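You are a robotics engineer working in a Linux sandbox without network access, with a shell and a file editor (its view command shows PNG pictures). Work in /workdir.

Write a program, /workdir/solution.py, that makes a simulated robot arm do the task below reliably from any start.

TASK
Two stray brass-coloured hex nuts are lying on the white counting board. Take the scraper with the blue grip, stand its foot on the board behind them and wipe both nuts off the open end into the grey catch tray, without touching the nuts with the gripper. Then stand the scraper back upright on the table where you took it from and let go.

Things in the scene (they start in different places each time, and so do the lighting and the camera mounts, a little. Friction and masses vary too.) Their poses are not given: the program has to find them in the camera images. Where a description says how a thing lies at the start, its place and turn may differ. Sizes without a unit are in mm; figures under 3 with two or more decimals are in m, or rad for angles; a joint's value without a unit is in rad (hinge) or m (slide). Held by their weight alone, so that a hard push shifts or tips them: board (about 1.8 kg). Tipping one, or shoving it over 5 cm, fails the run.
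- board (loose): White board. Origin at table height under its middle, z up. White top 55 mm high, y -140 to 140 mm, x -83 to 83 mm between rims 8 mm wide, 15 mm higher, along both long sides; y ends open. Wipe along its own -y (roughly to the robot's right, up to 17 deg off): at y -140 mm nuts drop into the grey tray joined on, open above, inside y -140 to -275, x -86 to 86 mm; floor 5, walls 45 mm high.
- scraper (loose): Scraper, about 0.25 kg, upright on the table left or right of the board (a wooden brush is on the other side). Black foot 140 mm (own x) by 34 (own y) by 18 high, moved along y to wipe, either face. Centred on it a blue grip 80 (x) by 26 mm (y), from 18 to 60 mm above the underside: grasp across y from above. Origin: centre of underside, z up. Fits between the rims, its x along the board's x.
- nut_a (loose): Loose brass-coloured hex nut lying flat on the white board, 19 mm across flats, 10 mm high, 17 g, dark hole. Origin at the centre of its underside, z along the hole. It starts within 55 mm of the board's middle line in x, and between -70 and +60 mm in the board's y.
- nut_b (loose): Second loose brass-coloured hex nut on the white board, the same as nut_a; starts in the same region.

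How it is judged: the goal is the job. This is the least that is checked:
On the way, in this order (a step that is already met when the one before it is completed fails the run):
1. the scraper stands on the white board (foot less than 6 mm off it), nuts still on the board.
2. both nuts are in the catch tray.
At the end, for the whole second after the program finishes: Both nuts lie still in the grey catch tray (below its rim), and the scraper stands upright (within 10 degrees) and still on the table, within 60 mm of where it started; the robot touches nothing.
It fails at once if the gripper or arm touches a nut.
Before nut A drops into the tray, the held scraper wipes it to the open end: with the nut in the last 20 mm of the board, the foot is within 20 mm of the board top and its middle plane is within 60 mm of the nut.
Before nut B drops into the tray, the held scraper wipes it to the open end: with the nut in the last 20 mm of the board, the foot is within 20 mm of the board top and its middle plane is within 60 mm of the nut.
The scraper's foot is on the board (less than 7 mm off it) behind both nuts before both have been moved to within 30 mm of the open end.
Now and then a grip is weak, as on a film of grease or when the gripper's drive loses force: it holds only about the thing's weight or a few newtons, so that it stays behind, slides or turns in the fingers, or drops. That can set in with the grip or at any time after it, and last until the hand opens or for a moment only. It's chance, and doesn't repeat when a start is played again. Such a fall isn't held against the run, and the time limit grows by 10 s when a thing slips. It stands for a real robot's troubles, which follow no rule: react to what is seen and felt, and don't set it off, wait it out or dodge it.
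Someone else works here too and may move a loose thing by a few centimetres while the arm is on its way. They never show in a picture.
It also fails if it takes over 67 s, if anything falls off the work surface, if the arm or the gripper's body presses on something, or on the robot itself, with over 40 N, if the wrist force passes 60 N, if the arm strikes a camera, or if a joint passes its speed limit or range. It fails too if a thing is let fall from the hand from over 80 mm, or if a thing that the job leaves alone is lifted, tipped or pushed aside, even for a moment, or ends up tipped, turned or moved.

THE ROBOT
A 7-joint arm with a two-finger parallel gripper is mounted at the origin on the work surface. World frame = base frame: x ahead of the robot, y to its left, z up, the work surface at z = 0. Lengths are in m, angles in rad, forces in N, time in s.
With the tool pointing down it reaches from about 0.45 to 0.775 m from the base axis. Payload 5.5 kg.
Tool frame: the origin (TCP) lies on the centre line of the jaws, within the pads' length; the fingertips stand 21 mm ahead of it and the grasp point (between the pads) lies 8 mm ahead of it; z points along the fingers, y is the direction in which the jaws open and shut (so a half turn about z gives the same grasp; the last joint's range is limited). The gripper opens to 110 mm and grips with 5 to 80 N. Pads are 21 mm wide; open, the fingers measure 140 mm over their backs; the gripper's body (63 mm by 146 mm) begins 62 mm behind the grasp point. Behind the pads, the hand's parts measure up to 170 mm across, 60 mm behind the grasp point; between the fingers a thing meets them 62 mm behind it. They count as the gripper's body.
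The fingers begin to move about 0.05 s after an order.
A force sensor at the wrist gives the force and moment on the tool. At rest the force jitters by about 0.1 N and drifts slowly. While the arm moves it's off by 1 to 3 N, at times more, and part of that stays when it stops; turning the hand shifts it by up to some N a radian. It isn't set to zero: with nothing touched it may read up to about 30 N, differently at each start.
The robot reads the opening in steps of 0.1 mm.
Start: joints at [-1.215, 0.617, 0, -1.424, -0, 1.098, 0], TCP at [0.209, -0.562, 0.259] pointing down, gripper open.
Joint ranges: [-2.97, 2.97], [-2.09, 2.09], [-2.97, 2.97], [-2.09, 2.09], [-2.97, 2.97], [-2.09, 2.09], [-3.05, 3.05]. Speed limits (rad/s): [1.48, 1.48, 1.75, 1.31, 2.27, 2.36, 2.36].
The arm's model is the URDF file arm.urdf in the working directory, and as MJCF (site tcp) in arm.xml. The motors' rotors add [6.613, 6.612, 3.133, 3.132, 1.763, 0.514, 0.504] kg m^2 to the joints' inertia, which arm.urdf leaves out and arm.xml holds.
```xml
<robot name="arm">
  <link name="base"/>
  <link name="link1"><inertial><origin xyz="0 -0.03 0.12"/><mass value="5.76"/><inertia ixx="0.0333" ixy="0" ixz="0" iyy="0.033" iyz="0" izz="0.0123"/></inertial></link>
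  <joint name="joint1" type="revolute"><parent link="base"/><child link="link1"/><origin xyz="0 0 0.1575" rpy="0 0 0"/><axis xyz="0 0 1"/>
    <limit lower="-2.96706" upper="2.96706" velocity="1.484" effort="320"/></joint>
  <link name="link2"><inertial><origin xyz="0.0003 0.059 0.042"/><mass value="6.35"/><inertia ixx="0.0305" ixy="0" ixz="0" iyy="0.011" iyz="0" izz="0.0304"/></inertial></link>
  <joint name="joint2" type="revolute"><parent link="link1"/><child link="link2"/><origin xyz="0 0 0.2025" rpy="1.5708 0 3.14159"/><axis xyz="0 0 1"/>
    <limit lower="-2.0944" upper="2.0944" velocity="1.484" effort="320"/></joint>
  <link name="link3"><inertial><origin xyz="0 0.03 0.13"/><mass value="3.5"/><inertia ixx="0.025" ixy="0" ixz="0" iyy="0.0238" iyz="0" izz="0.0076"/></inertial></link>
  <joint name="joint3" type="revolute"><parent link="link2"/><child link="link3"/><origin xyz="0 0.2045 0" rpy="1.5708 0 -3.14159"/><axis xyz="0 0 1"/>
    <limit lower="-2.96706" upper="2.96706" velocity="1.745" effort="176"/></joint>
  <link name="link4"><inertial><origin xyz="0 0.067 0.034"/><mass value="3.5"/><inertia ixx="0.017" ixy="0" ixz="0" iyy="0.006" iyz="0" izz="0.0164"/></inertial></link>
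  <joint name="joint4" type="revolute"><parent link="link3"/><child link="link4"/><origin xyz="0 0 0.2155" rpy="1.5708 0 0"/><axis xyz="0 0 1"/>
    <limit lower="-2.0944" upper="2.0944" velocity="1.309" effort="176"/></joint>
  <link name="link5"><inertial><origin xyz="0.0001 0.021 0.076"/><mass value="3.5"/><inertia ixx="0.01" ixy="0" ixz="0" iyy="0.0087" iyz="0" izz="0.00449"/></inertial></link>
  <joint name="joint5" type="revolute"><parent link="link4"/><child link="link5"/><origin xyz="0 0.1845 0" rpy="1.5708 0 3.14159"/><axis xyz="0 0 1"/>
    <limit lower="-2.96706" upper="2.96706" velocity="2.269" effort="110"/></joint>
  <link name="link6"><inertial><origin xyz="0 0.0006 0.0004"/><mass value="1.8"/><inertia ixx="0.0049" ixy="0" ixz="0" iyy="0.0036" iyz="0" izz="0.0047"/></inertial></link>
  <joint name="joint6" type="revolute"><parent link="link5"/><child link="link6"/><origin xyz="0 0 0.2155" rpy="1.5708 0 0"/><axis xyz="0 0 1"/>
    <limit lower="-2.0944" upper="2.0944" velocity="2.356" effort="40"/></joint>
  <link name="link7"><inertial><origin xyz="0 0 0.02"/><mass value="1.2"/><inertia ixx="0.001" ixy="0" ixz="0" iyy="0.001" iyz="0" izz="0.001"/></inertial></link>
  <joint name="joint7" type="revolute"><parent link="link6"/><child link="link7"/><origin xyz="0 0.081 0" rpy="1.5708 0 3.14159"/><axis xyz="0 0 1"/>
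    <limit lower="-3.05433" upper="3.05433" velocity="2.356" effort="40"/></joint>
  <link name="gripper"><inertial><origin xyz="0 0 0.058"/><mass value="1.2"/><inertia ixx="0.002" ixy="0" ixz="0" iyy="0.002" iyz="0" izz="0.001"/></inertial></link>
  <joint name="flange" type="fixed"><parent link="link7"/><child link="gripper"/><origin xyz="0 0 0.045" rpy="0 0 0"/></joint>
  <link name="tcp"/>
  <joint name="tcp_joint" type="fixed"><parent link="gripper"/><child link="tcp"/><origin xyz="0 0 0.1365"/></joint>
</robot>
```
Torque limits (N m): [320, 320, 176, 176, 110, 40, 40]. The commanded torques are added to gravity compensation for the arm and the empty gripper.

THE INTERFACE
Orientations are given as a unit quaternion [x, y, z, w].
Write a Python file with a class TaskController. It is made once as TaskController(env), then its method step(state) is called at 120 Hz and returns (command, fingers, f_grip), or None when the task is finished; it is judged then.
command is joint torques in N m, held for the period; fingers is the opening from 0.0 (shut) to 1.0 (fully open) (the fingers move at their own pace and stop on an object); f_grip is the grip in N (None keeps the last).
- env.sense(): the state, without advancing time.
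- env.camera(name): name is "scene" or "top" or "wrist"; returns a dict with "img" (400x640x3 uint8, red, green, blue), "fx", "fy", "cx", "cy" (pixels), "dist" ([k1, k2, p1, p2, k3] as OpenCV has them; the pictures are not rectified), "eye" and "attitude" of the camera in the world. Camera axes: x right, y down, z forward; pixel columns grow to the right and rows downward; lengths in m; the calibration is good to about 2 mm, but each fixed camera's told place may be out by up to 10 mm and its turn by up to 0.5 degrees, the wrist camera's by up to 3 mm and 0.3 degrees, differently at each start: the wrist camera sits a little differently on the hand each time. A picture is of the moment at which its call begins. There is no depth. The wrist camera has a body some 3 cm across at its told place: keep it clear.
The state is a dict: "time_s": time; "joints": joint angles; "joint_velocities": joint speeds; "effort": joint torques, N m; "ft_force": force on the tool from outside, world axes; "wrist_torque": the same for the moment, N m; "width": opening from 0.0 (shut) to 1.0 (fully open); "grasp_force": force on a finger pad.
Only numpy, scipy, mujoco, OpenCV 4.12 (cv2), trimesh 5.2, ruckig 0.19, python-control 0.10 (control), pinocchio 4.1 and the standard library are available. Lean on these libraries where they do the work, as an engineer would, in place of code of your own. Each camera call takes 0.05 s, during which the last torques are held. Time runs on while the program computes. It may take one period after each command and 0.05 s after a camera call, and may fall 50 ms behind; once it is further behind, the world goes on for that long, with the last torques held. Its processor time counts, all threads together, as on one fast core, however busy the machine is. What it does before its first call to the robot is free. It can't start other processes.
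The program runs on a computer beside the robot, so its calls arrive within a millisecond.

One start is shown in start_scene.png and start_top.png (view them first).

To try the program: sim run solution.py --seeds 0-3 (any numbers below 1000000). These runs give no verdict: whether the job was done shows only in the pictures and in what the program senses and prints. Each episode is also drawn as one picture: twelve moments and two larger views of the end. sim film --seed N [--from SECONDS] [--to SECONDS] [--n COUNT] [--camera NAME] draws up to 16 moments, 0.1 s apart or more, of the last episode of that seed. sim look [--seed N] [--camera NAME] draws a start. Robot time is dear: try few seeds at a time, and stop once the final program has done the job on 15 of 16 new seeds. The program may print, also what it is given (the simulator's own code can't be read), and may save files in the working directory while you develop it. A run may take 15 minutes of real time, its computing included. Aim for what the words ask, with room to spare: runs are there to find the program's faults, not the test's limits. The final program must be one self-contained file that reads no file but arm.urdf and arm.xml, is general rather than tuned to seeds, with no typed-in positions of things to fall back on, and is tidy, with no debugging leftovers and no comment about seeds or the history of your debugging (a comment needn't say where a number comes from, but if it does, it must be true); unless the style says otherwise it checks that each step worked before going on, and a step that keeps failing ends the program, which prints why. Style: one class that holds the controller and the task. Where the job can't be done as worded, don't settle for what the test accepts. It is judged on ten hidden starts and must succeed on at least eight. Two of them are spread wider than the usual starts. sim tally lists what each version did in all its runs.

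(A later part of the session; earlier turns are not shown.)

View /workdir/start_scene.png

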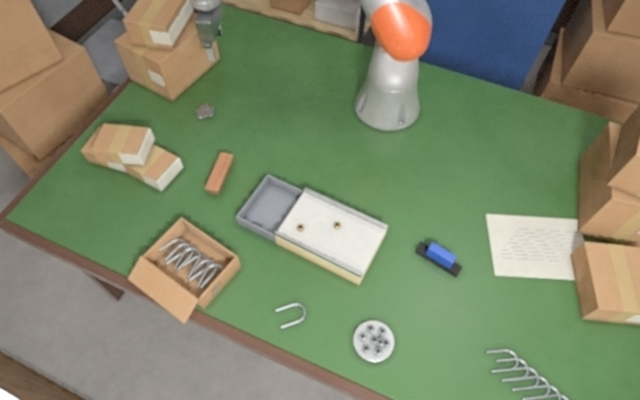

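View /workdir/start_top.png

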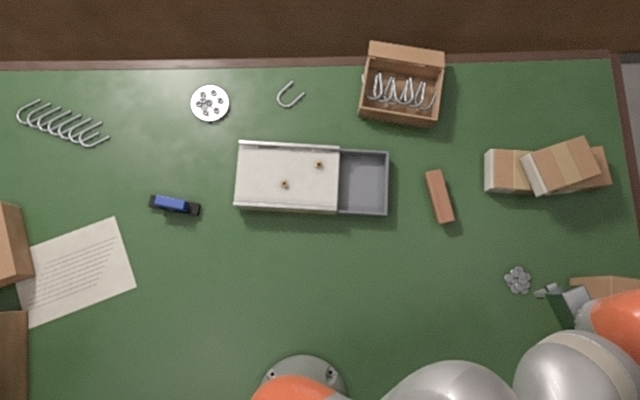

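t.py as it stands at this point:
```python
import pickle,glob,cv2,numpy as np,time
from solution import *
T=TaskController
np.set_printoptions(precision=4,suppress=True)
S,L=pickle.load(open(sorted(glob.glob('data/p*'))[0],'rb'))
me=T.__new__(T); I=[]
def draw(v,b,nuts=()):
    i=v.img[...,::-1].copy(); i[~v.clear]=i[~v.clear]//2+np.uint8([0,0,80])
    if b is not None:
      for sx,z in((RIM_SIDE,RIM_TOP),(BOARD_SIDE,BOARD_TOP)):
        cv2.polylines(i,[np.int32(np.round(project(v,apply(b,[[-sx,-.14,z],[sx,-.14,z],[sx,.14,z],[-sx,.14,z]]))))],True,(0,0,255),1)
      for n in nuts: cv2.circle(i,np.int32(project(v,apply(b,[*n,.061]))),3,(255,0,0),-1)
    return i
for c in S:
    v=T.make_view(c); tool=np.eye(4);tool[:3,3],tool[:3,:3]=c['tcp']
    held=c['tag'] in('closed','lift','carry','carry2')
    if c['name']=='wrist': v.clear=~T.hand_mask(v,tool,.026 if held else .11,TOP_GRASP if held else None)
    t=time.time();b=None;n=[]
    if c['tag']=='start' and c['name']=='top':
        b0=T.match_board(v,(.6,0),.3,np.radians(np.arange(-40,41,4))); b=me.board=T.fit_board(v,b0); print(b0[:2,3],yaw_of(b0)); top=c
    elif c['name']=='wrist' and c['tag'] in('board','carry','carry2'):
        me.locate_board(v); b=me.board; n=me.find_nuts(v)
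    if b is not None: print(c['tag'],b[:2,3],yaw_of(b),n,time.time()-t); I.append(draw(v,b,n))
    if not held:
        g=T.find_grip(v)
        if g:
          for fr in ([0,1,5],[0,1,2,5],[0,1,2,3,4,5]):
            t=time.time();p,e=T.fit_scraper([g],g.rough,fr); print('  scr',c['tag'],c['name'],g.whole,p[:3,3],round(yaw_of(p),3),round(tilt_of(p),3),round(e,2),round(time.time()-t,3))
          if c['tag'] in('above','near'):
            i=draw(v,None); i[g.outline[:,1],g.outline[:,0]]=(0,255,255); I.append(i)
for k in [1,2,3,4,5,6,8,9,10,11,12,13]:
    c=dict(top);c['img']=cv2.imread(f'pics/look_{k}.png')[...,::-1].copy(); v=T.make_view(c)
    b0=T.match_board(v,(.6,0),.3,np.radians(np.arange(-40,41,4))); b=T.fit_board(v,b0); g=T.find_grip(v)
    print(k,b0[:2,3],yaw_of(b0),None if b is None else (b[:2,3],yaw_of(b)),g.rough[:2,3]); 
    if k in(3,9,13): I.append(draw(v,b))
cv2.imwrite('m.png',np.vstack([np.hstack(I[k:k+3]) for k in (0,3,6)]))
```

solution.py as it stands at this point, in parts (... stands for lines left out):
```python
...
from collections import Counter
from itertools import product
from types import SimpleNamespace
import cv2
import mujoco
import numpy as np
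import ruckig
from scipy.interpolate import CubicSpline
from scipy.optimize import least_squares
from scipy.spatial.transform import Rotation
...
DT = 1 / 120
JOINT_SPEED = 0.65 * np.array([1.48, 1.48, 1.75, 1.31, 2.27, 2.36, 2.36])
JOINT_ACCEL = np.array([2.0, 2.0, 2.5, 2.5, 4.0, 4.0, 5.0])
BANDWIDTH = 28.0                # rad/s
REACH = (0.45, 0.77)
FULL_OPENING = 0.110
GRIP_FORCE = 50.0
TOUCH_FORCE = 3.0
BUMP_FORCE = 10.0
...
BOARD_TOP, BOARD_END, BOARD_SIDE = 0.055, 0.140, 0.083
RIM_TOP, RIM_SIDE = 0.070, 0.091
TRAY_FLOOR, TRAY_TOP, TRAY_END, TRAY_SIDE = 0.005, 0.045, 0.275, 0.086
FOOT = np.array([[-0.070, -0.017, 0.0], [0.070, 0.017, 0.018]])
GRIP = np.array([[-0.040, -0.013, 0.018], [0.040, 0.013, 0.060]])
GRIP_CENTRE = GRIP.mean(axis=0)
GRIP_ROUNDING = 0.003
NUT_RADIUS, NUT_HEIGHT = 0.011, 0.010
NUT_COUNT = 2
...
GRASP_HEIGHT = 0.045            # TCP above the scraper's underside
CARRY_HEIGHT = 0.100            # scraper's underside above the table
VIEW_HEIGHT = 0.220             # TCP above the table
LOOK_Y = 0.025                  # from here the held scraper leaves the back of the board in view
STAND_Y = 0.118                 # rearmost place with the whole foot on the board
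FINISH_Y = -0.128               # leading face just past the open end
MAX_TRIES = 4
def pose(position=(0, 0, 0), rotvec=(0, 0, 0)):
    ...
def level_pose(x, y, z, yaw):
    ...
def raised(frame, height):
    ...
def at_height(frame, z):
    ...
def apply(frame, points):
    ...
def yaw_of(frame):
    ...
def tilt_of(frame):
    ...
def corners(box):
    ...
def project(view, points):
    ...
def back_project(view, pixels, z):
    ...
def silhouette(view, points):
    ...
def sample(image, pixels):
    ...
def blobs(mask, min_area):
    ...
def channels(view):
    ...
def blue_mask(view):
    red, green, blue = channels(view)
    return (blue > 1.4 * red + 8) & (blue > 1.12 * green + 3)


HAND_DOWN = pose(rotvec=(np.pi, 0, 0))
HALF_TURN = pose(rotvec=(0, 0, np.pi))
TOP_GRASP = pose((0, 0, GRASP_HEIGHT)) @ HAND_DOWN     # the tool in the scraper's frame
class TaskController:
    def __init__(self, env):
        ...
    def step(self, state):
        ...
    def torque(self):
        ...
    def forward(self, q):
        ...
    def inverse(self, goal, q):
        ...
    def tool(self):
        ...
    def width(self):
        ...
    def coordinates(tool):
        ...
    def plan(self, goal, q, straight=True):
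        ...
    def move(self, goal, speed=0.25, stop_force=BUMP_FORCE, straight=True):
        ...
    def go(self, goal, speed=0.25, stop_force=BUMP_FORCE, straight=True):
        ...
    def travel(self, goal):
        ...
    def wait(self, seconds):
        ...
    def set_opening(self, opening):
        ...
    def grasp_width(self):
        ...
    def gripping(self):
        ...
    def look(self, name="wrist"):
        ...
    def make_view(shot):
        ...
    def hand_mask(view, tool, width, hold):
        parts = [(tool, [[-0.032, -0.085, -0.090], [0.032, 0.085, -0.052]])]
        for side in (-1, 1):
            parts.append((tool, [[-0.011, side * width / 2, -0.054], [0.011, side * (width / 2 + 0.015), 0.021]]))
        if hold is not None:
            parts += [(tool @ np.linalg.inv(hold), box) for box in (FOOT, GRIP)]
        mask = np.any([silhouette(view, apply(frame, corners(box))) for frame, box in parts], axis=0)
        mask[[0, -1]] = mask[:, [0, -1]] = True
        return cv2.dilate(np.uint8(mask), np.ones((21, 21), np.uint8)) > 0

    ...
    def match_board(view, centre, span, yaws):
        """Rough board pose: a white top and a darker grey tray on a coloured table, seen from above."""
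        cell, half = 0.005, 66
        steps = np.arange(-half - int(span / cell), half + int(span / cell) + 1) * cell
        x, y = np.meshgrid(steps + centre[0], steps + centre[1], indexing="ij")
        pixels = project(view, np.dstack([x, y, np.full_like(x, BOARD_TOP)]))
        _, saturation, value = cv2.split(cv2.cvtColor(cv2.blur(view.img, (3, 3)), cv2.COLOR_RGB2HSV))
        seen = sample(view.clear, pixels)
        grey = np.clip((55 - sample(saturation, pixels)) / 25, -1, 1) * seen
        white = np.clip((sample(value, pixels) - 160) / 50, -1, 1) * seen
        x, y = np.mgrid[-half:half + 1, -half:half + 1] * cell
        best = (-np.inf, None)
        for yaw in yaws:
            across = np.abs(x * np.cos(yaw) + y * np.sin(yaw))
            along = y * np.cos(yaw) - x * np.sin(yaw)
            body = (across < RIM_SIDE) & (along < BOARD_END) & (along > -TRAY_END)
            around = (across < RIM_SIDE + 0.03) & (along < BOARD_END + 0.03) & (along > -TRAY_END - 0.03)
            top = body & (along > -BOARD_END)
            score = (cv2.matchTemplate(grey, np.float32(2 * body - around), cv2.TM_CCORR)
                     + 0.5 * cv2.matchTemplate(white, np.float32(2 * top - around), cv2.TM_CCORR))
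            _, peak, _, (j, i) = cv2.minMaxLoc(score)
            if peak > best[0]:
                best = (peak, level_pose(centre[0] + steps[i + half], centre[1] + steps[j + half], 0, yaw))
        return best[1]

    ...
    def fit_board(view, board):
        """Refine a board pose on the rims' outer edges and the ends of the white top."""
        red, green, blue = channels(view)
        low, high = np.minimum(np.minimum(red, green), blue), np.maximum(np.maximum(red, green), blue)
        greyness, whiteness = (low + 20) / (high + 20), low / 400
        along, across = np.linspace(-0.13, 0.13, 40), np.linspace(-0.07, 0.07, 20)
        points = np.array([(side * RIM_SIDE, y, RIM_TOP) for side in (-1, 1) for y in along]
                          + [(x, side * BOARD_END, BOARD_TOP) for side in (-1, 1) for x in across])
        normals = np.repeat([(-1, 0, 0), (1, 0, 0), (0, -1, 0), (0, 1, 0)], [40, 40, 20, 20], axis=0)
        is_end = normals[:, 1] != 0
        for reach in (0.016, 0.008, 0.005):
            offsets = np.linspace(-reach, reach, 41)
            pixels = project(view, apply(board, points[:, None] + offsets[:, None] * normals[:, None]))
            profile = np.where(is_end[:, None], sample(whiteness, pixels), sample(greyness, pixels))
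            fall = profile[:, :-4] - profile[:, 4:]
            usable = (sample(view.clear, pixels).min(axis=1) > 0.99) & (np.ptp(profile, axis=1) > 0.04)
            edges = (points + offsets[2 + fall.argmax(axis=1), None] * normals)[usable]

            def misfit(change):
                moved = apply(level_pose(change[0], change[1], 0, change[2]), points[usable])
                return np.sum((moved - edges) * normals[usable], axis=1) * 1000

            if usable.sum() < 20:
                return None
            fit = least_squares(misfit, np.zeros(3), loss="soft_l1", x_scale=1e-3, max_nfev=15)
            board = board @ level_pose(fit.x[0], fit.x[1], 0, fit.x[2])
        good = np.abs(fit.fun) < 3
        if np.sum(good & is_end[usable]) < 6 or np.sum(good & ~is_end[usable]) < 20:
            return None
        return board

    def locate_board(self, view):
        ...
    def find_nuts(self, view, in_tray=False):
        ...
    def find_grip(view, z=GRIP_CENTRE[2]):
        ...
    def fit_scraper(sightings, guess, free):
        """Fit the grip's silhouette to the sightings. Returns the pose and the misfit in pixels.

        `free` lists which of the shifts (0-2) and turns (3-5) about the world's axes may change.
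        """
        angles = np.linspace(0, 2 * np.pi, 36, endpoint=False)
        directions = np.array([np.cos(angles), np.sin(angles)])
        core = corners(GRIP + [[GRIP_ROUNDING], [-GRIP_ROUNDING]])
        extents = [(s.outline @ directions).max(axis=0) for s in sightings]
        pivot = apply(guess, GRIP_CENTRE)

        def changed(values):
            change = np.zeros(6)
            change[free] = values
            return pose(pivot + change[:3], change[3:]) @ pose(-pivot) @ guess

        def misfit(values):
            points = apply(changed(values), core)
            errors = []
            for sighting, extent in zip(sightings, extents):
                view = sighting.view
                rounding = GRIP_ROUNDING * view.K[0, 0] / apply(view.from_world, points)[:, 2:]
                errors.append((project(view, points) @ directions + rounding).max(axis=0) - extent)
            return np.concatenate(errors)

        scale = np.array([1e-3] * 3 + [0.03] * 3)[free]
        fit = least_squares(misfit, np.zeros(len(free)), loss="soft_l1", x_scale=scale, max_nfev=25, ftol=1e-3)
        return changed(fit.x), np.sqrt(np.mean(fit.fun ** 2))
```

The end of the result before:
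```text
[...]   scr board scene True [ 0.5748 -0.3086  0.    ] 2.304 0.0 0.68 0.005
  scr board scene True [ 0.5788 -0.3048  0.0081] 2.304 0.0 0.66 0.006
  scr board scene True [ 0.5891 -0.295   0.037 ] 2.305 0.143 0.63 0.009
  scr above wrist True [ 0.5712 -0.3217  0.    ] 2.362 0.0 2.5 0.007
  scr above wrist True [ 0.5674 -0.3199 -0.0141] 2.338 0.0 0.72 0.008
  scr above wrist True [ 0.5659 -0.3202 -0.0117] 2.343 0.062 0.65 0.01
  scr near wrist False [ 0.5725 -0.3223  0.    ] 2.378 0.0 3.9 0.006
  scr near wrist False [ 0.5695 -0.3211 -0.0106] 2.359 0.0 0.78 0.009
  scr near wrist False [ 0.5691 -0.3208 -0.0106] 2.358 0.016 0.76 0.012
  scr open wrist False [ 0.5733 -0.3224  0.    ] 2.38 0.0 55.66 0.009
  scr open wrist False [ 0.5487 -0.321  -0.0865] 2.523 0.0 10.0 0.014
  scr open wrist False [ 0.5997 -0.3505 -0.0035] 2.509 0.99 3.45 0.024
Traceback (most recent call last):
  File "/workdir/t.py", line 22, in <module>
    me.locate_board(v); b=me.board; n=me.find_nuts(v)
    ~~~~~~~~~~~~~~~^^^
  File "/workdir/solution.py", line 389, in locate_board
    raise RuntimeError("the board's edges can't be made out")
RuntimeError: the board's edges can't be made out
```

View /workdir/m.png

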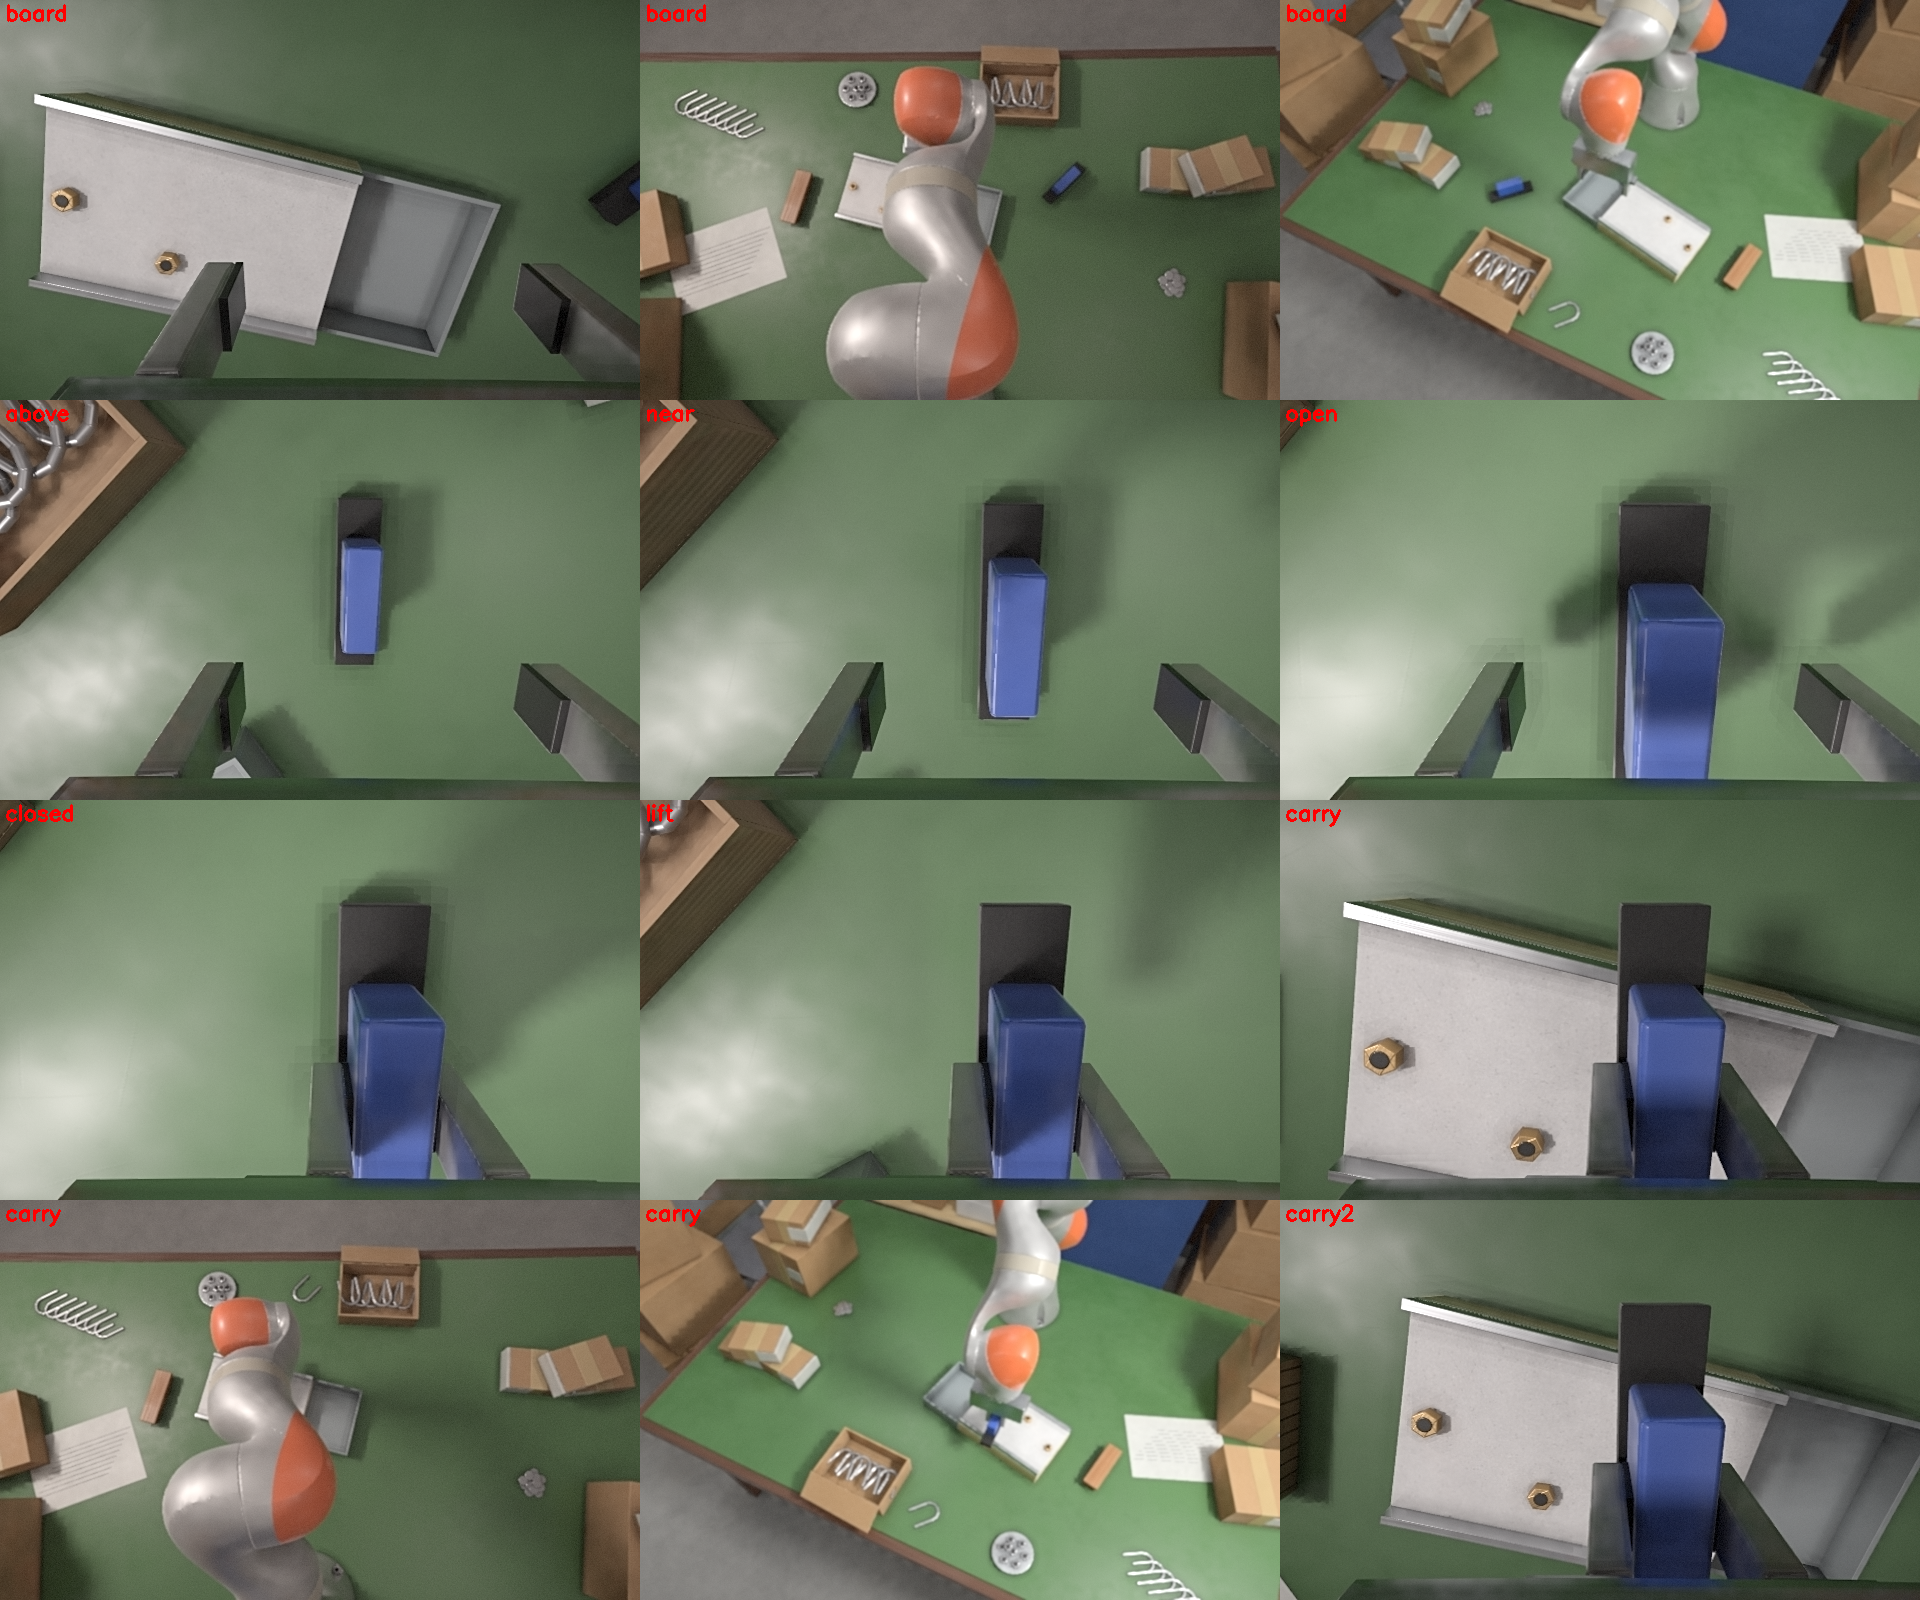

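```bash
cd /workdir; cat > t2.py <<'E'
exec(open('t.py').read().split('for c in S:')[0])
me.board=level_pose(.525,.1444,0,-.244)
for c in S:
    if c['name']!='wrist' or c['tag'] not in('board','carry','above','near','lift','carry2'): continue
    v=T.make_view(c); tool=np.eye(4);tool[:3,3],tool[:3,:3]=c['tcp']
    held=c['tag'] in('closed','lift','carry','carry2')
    v.clear=~T.hand_mask(v,tool,.026 if held else .11,TOP_GRASP if held else None)
    if c['tag'] in('above','near','lift'):
        i=draw(v,None); P=level_pose(.5725,-.3222,0,2.36) if not held else tool@np.linalg.inv(TOP_GRASP)
        m=blue_mask(v); o=blobs(m,50)
        for x in o:i[x[:,1],x[:,0]]=(0,255,255)
        i=cv2.resize(i[60:380,230:486],None,fx=2.5,fy=2.5,interpolation=cv2.INTER_CUBIC)
        for b in FOOT,GRIP:
            for p in project(v,apply(P,corners(b))): cv2.circle(i,np.int32((p-[230,60]+.5)*2.5),3,(0,0,255),-1)
        I.append(i)
    else:
        b0=T.match_board(v,me.board[:2,3],.07,-.244+np.radians(np.arange(-15,16,3))); print(b0[:2,3],yaw_of(b0))
        I.append(np.vstack([draw(v,me.board),draw(v,b0)]))
cv2.imwrite('m.png',np.vstack([np.hstack(I[k:k+3]) for k in (0,3)]))
E
python t2.py
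```

View /workdir/m.png

```text
[0.525  0.1444] -0.19164012244017012
[0.585  0.1994] -0.40107963267948965
[0.525  0.1494] -0.19164012244017012
```

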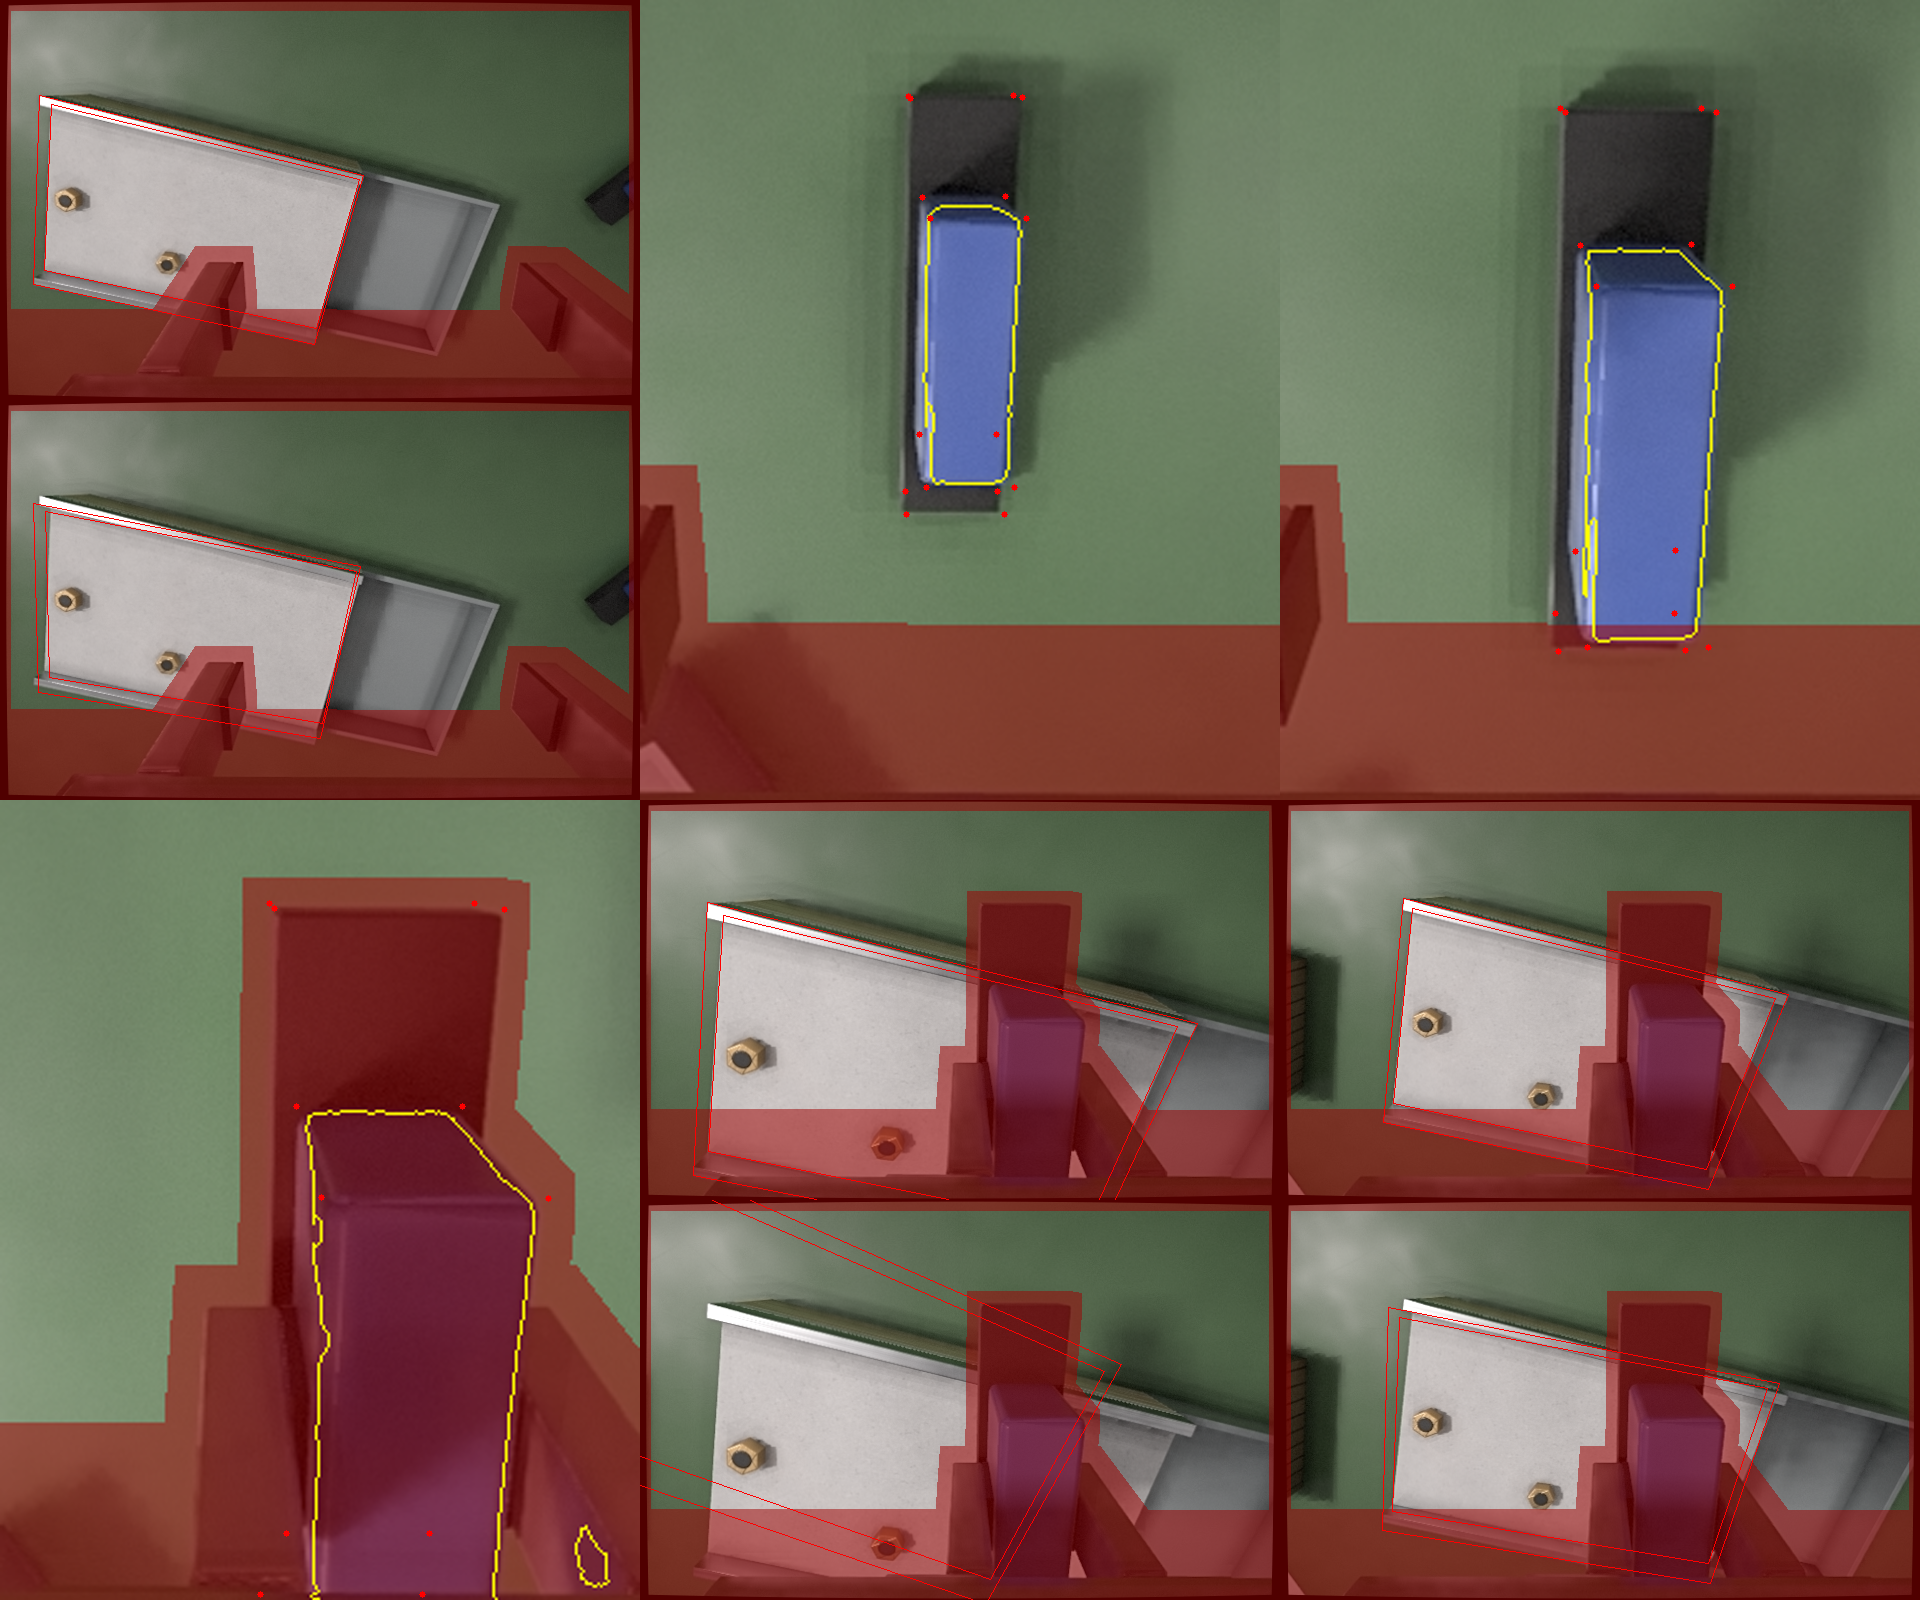

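```bash
cd /workdir; python - <<'E'
s=open('solution.py').read()
s=s.replace("""    red, green, blue = channels(view)
    return (blue > 1.4 * red + 8) & (blue > 1.12 * green + 3)
""","""    \"\"\"Plain blue, and the paler or darker blue of faces next to it.\"\"\"
    red, green, blue = channels(view)
    plain = np.uint8((blue > 1.4 * red + 8) & (blue > 1.12 * green + 3))
    beside = cv2.dilate(plain, np.ones((13, 13), np.uint8)) > 0
    return beside & (blue > 1.17 * red + 6) & (blue > 1.04 * green + 3)


def grey_and_white(view):
    \"\"\"Two pictures in which the board stands out: lack of colour, and brightness in all colours.\"\"\"
    planes = channels(view)
    low, high = np.min(planes, axis=0), np.max(planes, axis=0)
    return (low + 20) / (high + 20), low / 400


def contrast(image, known, sigma=2.5):
    \"\"\"An image less its local mean, zero where it isn't known.\"\"\"
    mean = cv2.GaussianBlur(image * known, (0, 0), sigma) / (cv2.GaussianBlur(known, (0, 0), sigma) + 1e-4)
    return (image - mean) * known
""")
a=s.index('        """Rough board pose');b=s.index('            if peak > best[0]')
s=s[:a]+'''        """Rough board pose, by sliding its outline over the picture as it would look from above."""
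        cell, half = 0.005, 64
        steps = np.arange(-half - int(span / cell), half + int(span / cell) + 1) * cell
        x, y = np.meshgrid(steps + centre[0], steps + centre[1], indexing="ij")
        pixels = project(view, np.dstack([x, y, np.full_like(x, (BOARD_TOP + RIM_TOP) / 2)]))
        plan = contrast(sample(sum(grey_and_white(view)), pixels), sample(view.clear, pixels))
        plan = np.clip(plan, -0.1, 0.1)
        x, y = np.mgrid[-half:half + 1, -half:half + 1] * cell
        best = (-np.inf, None)
        for yaw in yaws:
            across = np.abs(x * np.cos(yaw) + y * np.sin(yaw))
            along = y * np.cos(yaw) - x * np.sin(yaw)
            body = (across < RIM_SIDE) & (along < BOARD_END) & (along > -TRAY_END)
            shape = np.float32(body * np.where(along > -BOARD_END, 1.0, 0.6))
            score = cv2.matchTemplate(plan, contrast(shape, np.ones_like(shape)), cv2.TM_CCORR)
            _, peak, _, (j, i) = cv2.minMaxLoc(score)
'''+s[b:]
a=s.index("        red, green, blue = channels(view)\n        low, high");b=s.index("        along, across = np.linspace")
s=s[:a]+"        greyness, whiteness = grey_and_white(view)\n"+s[b:]
s=s.replace("[[-0.032, -0.085, -0.090], [0.032, 0.085, -0.052]]","[[-0.021, -0.085, -0.060], [0.032, 0.085, -0.054]]")
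s=s.replace("(s.outline @ directions).max(axis=0) for","(s.outline @ directions).max(axis=0) + 0.5 for")
open('solution.py','w').write(s)
E
OMP_NUM_THREADS=1 python t.py
```

View /workdir/m.png

```text
[0.535 0.145] -0.27925268031909267
start [0.5325 0.1475] -0.2504512295895622 [] 0.11319971084594727
  scr start top True [ 0.5815 -0.3229  0.    ] 2.331 0.0 1.12 0.003
  scr start top True [ 0.5609 -0.3042  0.0874] 2.335 0.0 0.48 0.008
  scr start top True [ 0.5633 -0.3127  0.0519] 2.291 0.161 0.52 0.019
  scr start scene True [ 0.5746 -0.3077  0.    ] 2.309 0.0 1.48 0.004
  scr start scene True [ 0.6273 -0.2582  0.1052] 2.314 0.0 0.72 0.007
  scr start scene True [ 0.6403 -0.2495  0.1009] 2.531 0.719 0.63 0.011
board [0.5248 0.1444] -0.24640623487691304 [array([-0.0372,  0.017 ]), array([0.0021, 0.1129])] 0.058344125747680664
  scr board top True [ 0.5817 -0.3236  0.    ] 2.341 0.0 0.99 0.002
  scr board top True [ 0.5642 -0.3075  0.0745] 2.343 0.0 0.51 0.006
  scr board top True [ 0.5614 -0.3111  0.0674] 2.305 0.126 0.43 0.012
  scr board scene True [ 0.5745 -0.3077  0.    ] 2.31 0.0 1.52 0.004
  scr board scene True [ 0.6279 -0.2575  0.1067] 2.317 0.0 0.76 0.007
  scr board scene True [ 0.6469 -0.2498  0.1128] 2.574 0.568 0.59 0.012
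  scr above wrist True [ 0.5729 -0.3216  0.    ] 2.336 0.0 0.85 0.004
  scr above wrist True [ 0.574  -0.3221  0.0037] 2.337 0.0 0.52 0.005
  scr above wrist True [ 0.5735 -0.3228  0.0043] 2.34 0.021 0.46 0.006
  scr near wrist True [ 0.5734 -0.3215  0.    ] 2.342 0.0 0.94 0.006
  scr near wrist True [ 0.5744 -0.3219  0.0024] 2.343 0.0 0.44 0.006
  scr near wrist True [ 0.5739 -0.3222  0.0026] 2.345 0.016 0.37 0.007
  scr open wrist False [ 0.5746 -0.3227  0.    ] 2.361 0.0 27.06 0.005
  scr open wrist False [ 0.5661 -0.3213 -0.0317] 2.335 0.0 6.27 0.007
  scr open wrist False [ 0.5762 -0.3193 -0.0266] 2.371 0.286 5.6 0.009
carry [0.5247 0.1448] -0.24668388842683012 [array([-0.0402,  0.02  ]), array([0.0003, 0.1166])] 0.12795138359069824
carry2 [0.5245 0.1447] -0.2455194081737969 [array([-0.0385,  0.0183]), array([0.0012, 0.1138])] 0.13454842567443848
1 [0.51  0.035] 0.20943951023931953 None [0.5354 0.5299]
2 [0.535 0.145] -0.27925268031909267 (array([0.5327, 0.1477]), np.float64(-0.24967748626011396)) [ 0.5822 -0.3232]
3 [0.57  0.135] 0.0 (array([0.5654, 0.1349]), np.float64(0.03578717507604781)) [0.604 0.455]
4 [0.535 0.04 ] -0.20943951023931953 (array([0.5344, 0.0406]), np.float64(-0.2325367389489471)) [0.4383 0.3576]
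5 [0.47  0.165] -0.13962634015954636 (array([0.4719, 0.1689]), np.float64(-0.1254756936433056)) [ 0.4372 -0.4479]
6 [0.605 0.065] -0.06981317007977318 (array([0.6049, 0.065 ]), np.float64(-0.06044046302176977)) [ 0.3721 -0.3061]
8 [0.455 0.05 ] -0.27925268031909267 (array([0.4534, 0.0534]), np.float64(-0.27210034694702656)) [0.4265 0.3886]
9 [0.565 0.205] 0.13962634015954636 (array([0.5662, 0.2044]), np.float64(0.14466350808124162)) [0.5017 0.4151]
10 [0.48  0.045] 0.13962634015954636 (array([0.4789, 0.045 ]), np.float64(0.14642265110623487)) [ 0.3586 -0.4313]
11 [0.585 0.135] -0.20943951023931953 (array([0.588 , 0.1346]), np.float64(-0.17634952515527294)) [0.4865 0.4157]
12 [0.435 0.17 ] -0.27925268031909267 (array([0.436 , 0.1713]), np.float64(-0.278569529281897)) [0.5398 0.466 ]
13 [0.615 0.17 ] -0.20943951023931953 None [ 0.6214 -0.2279]
```

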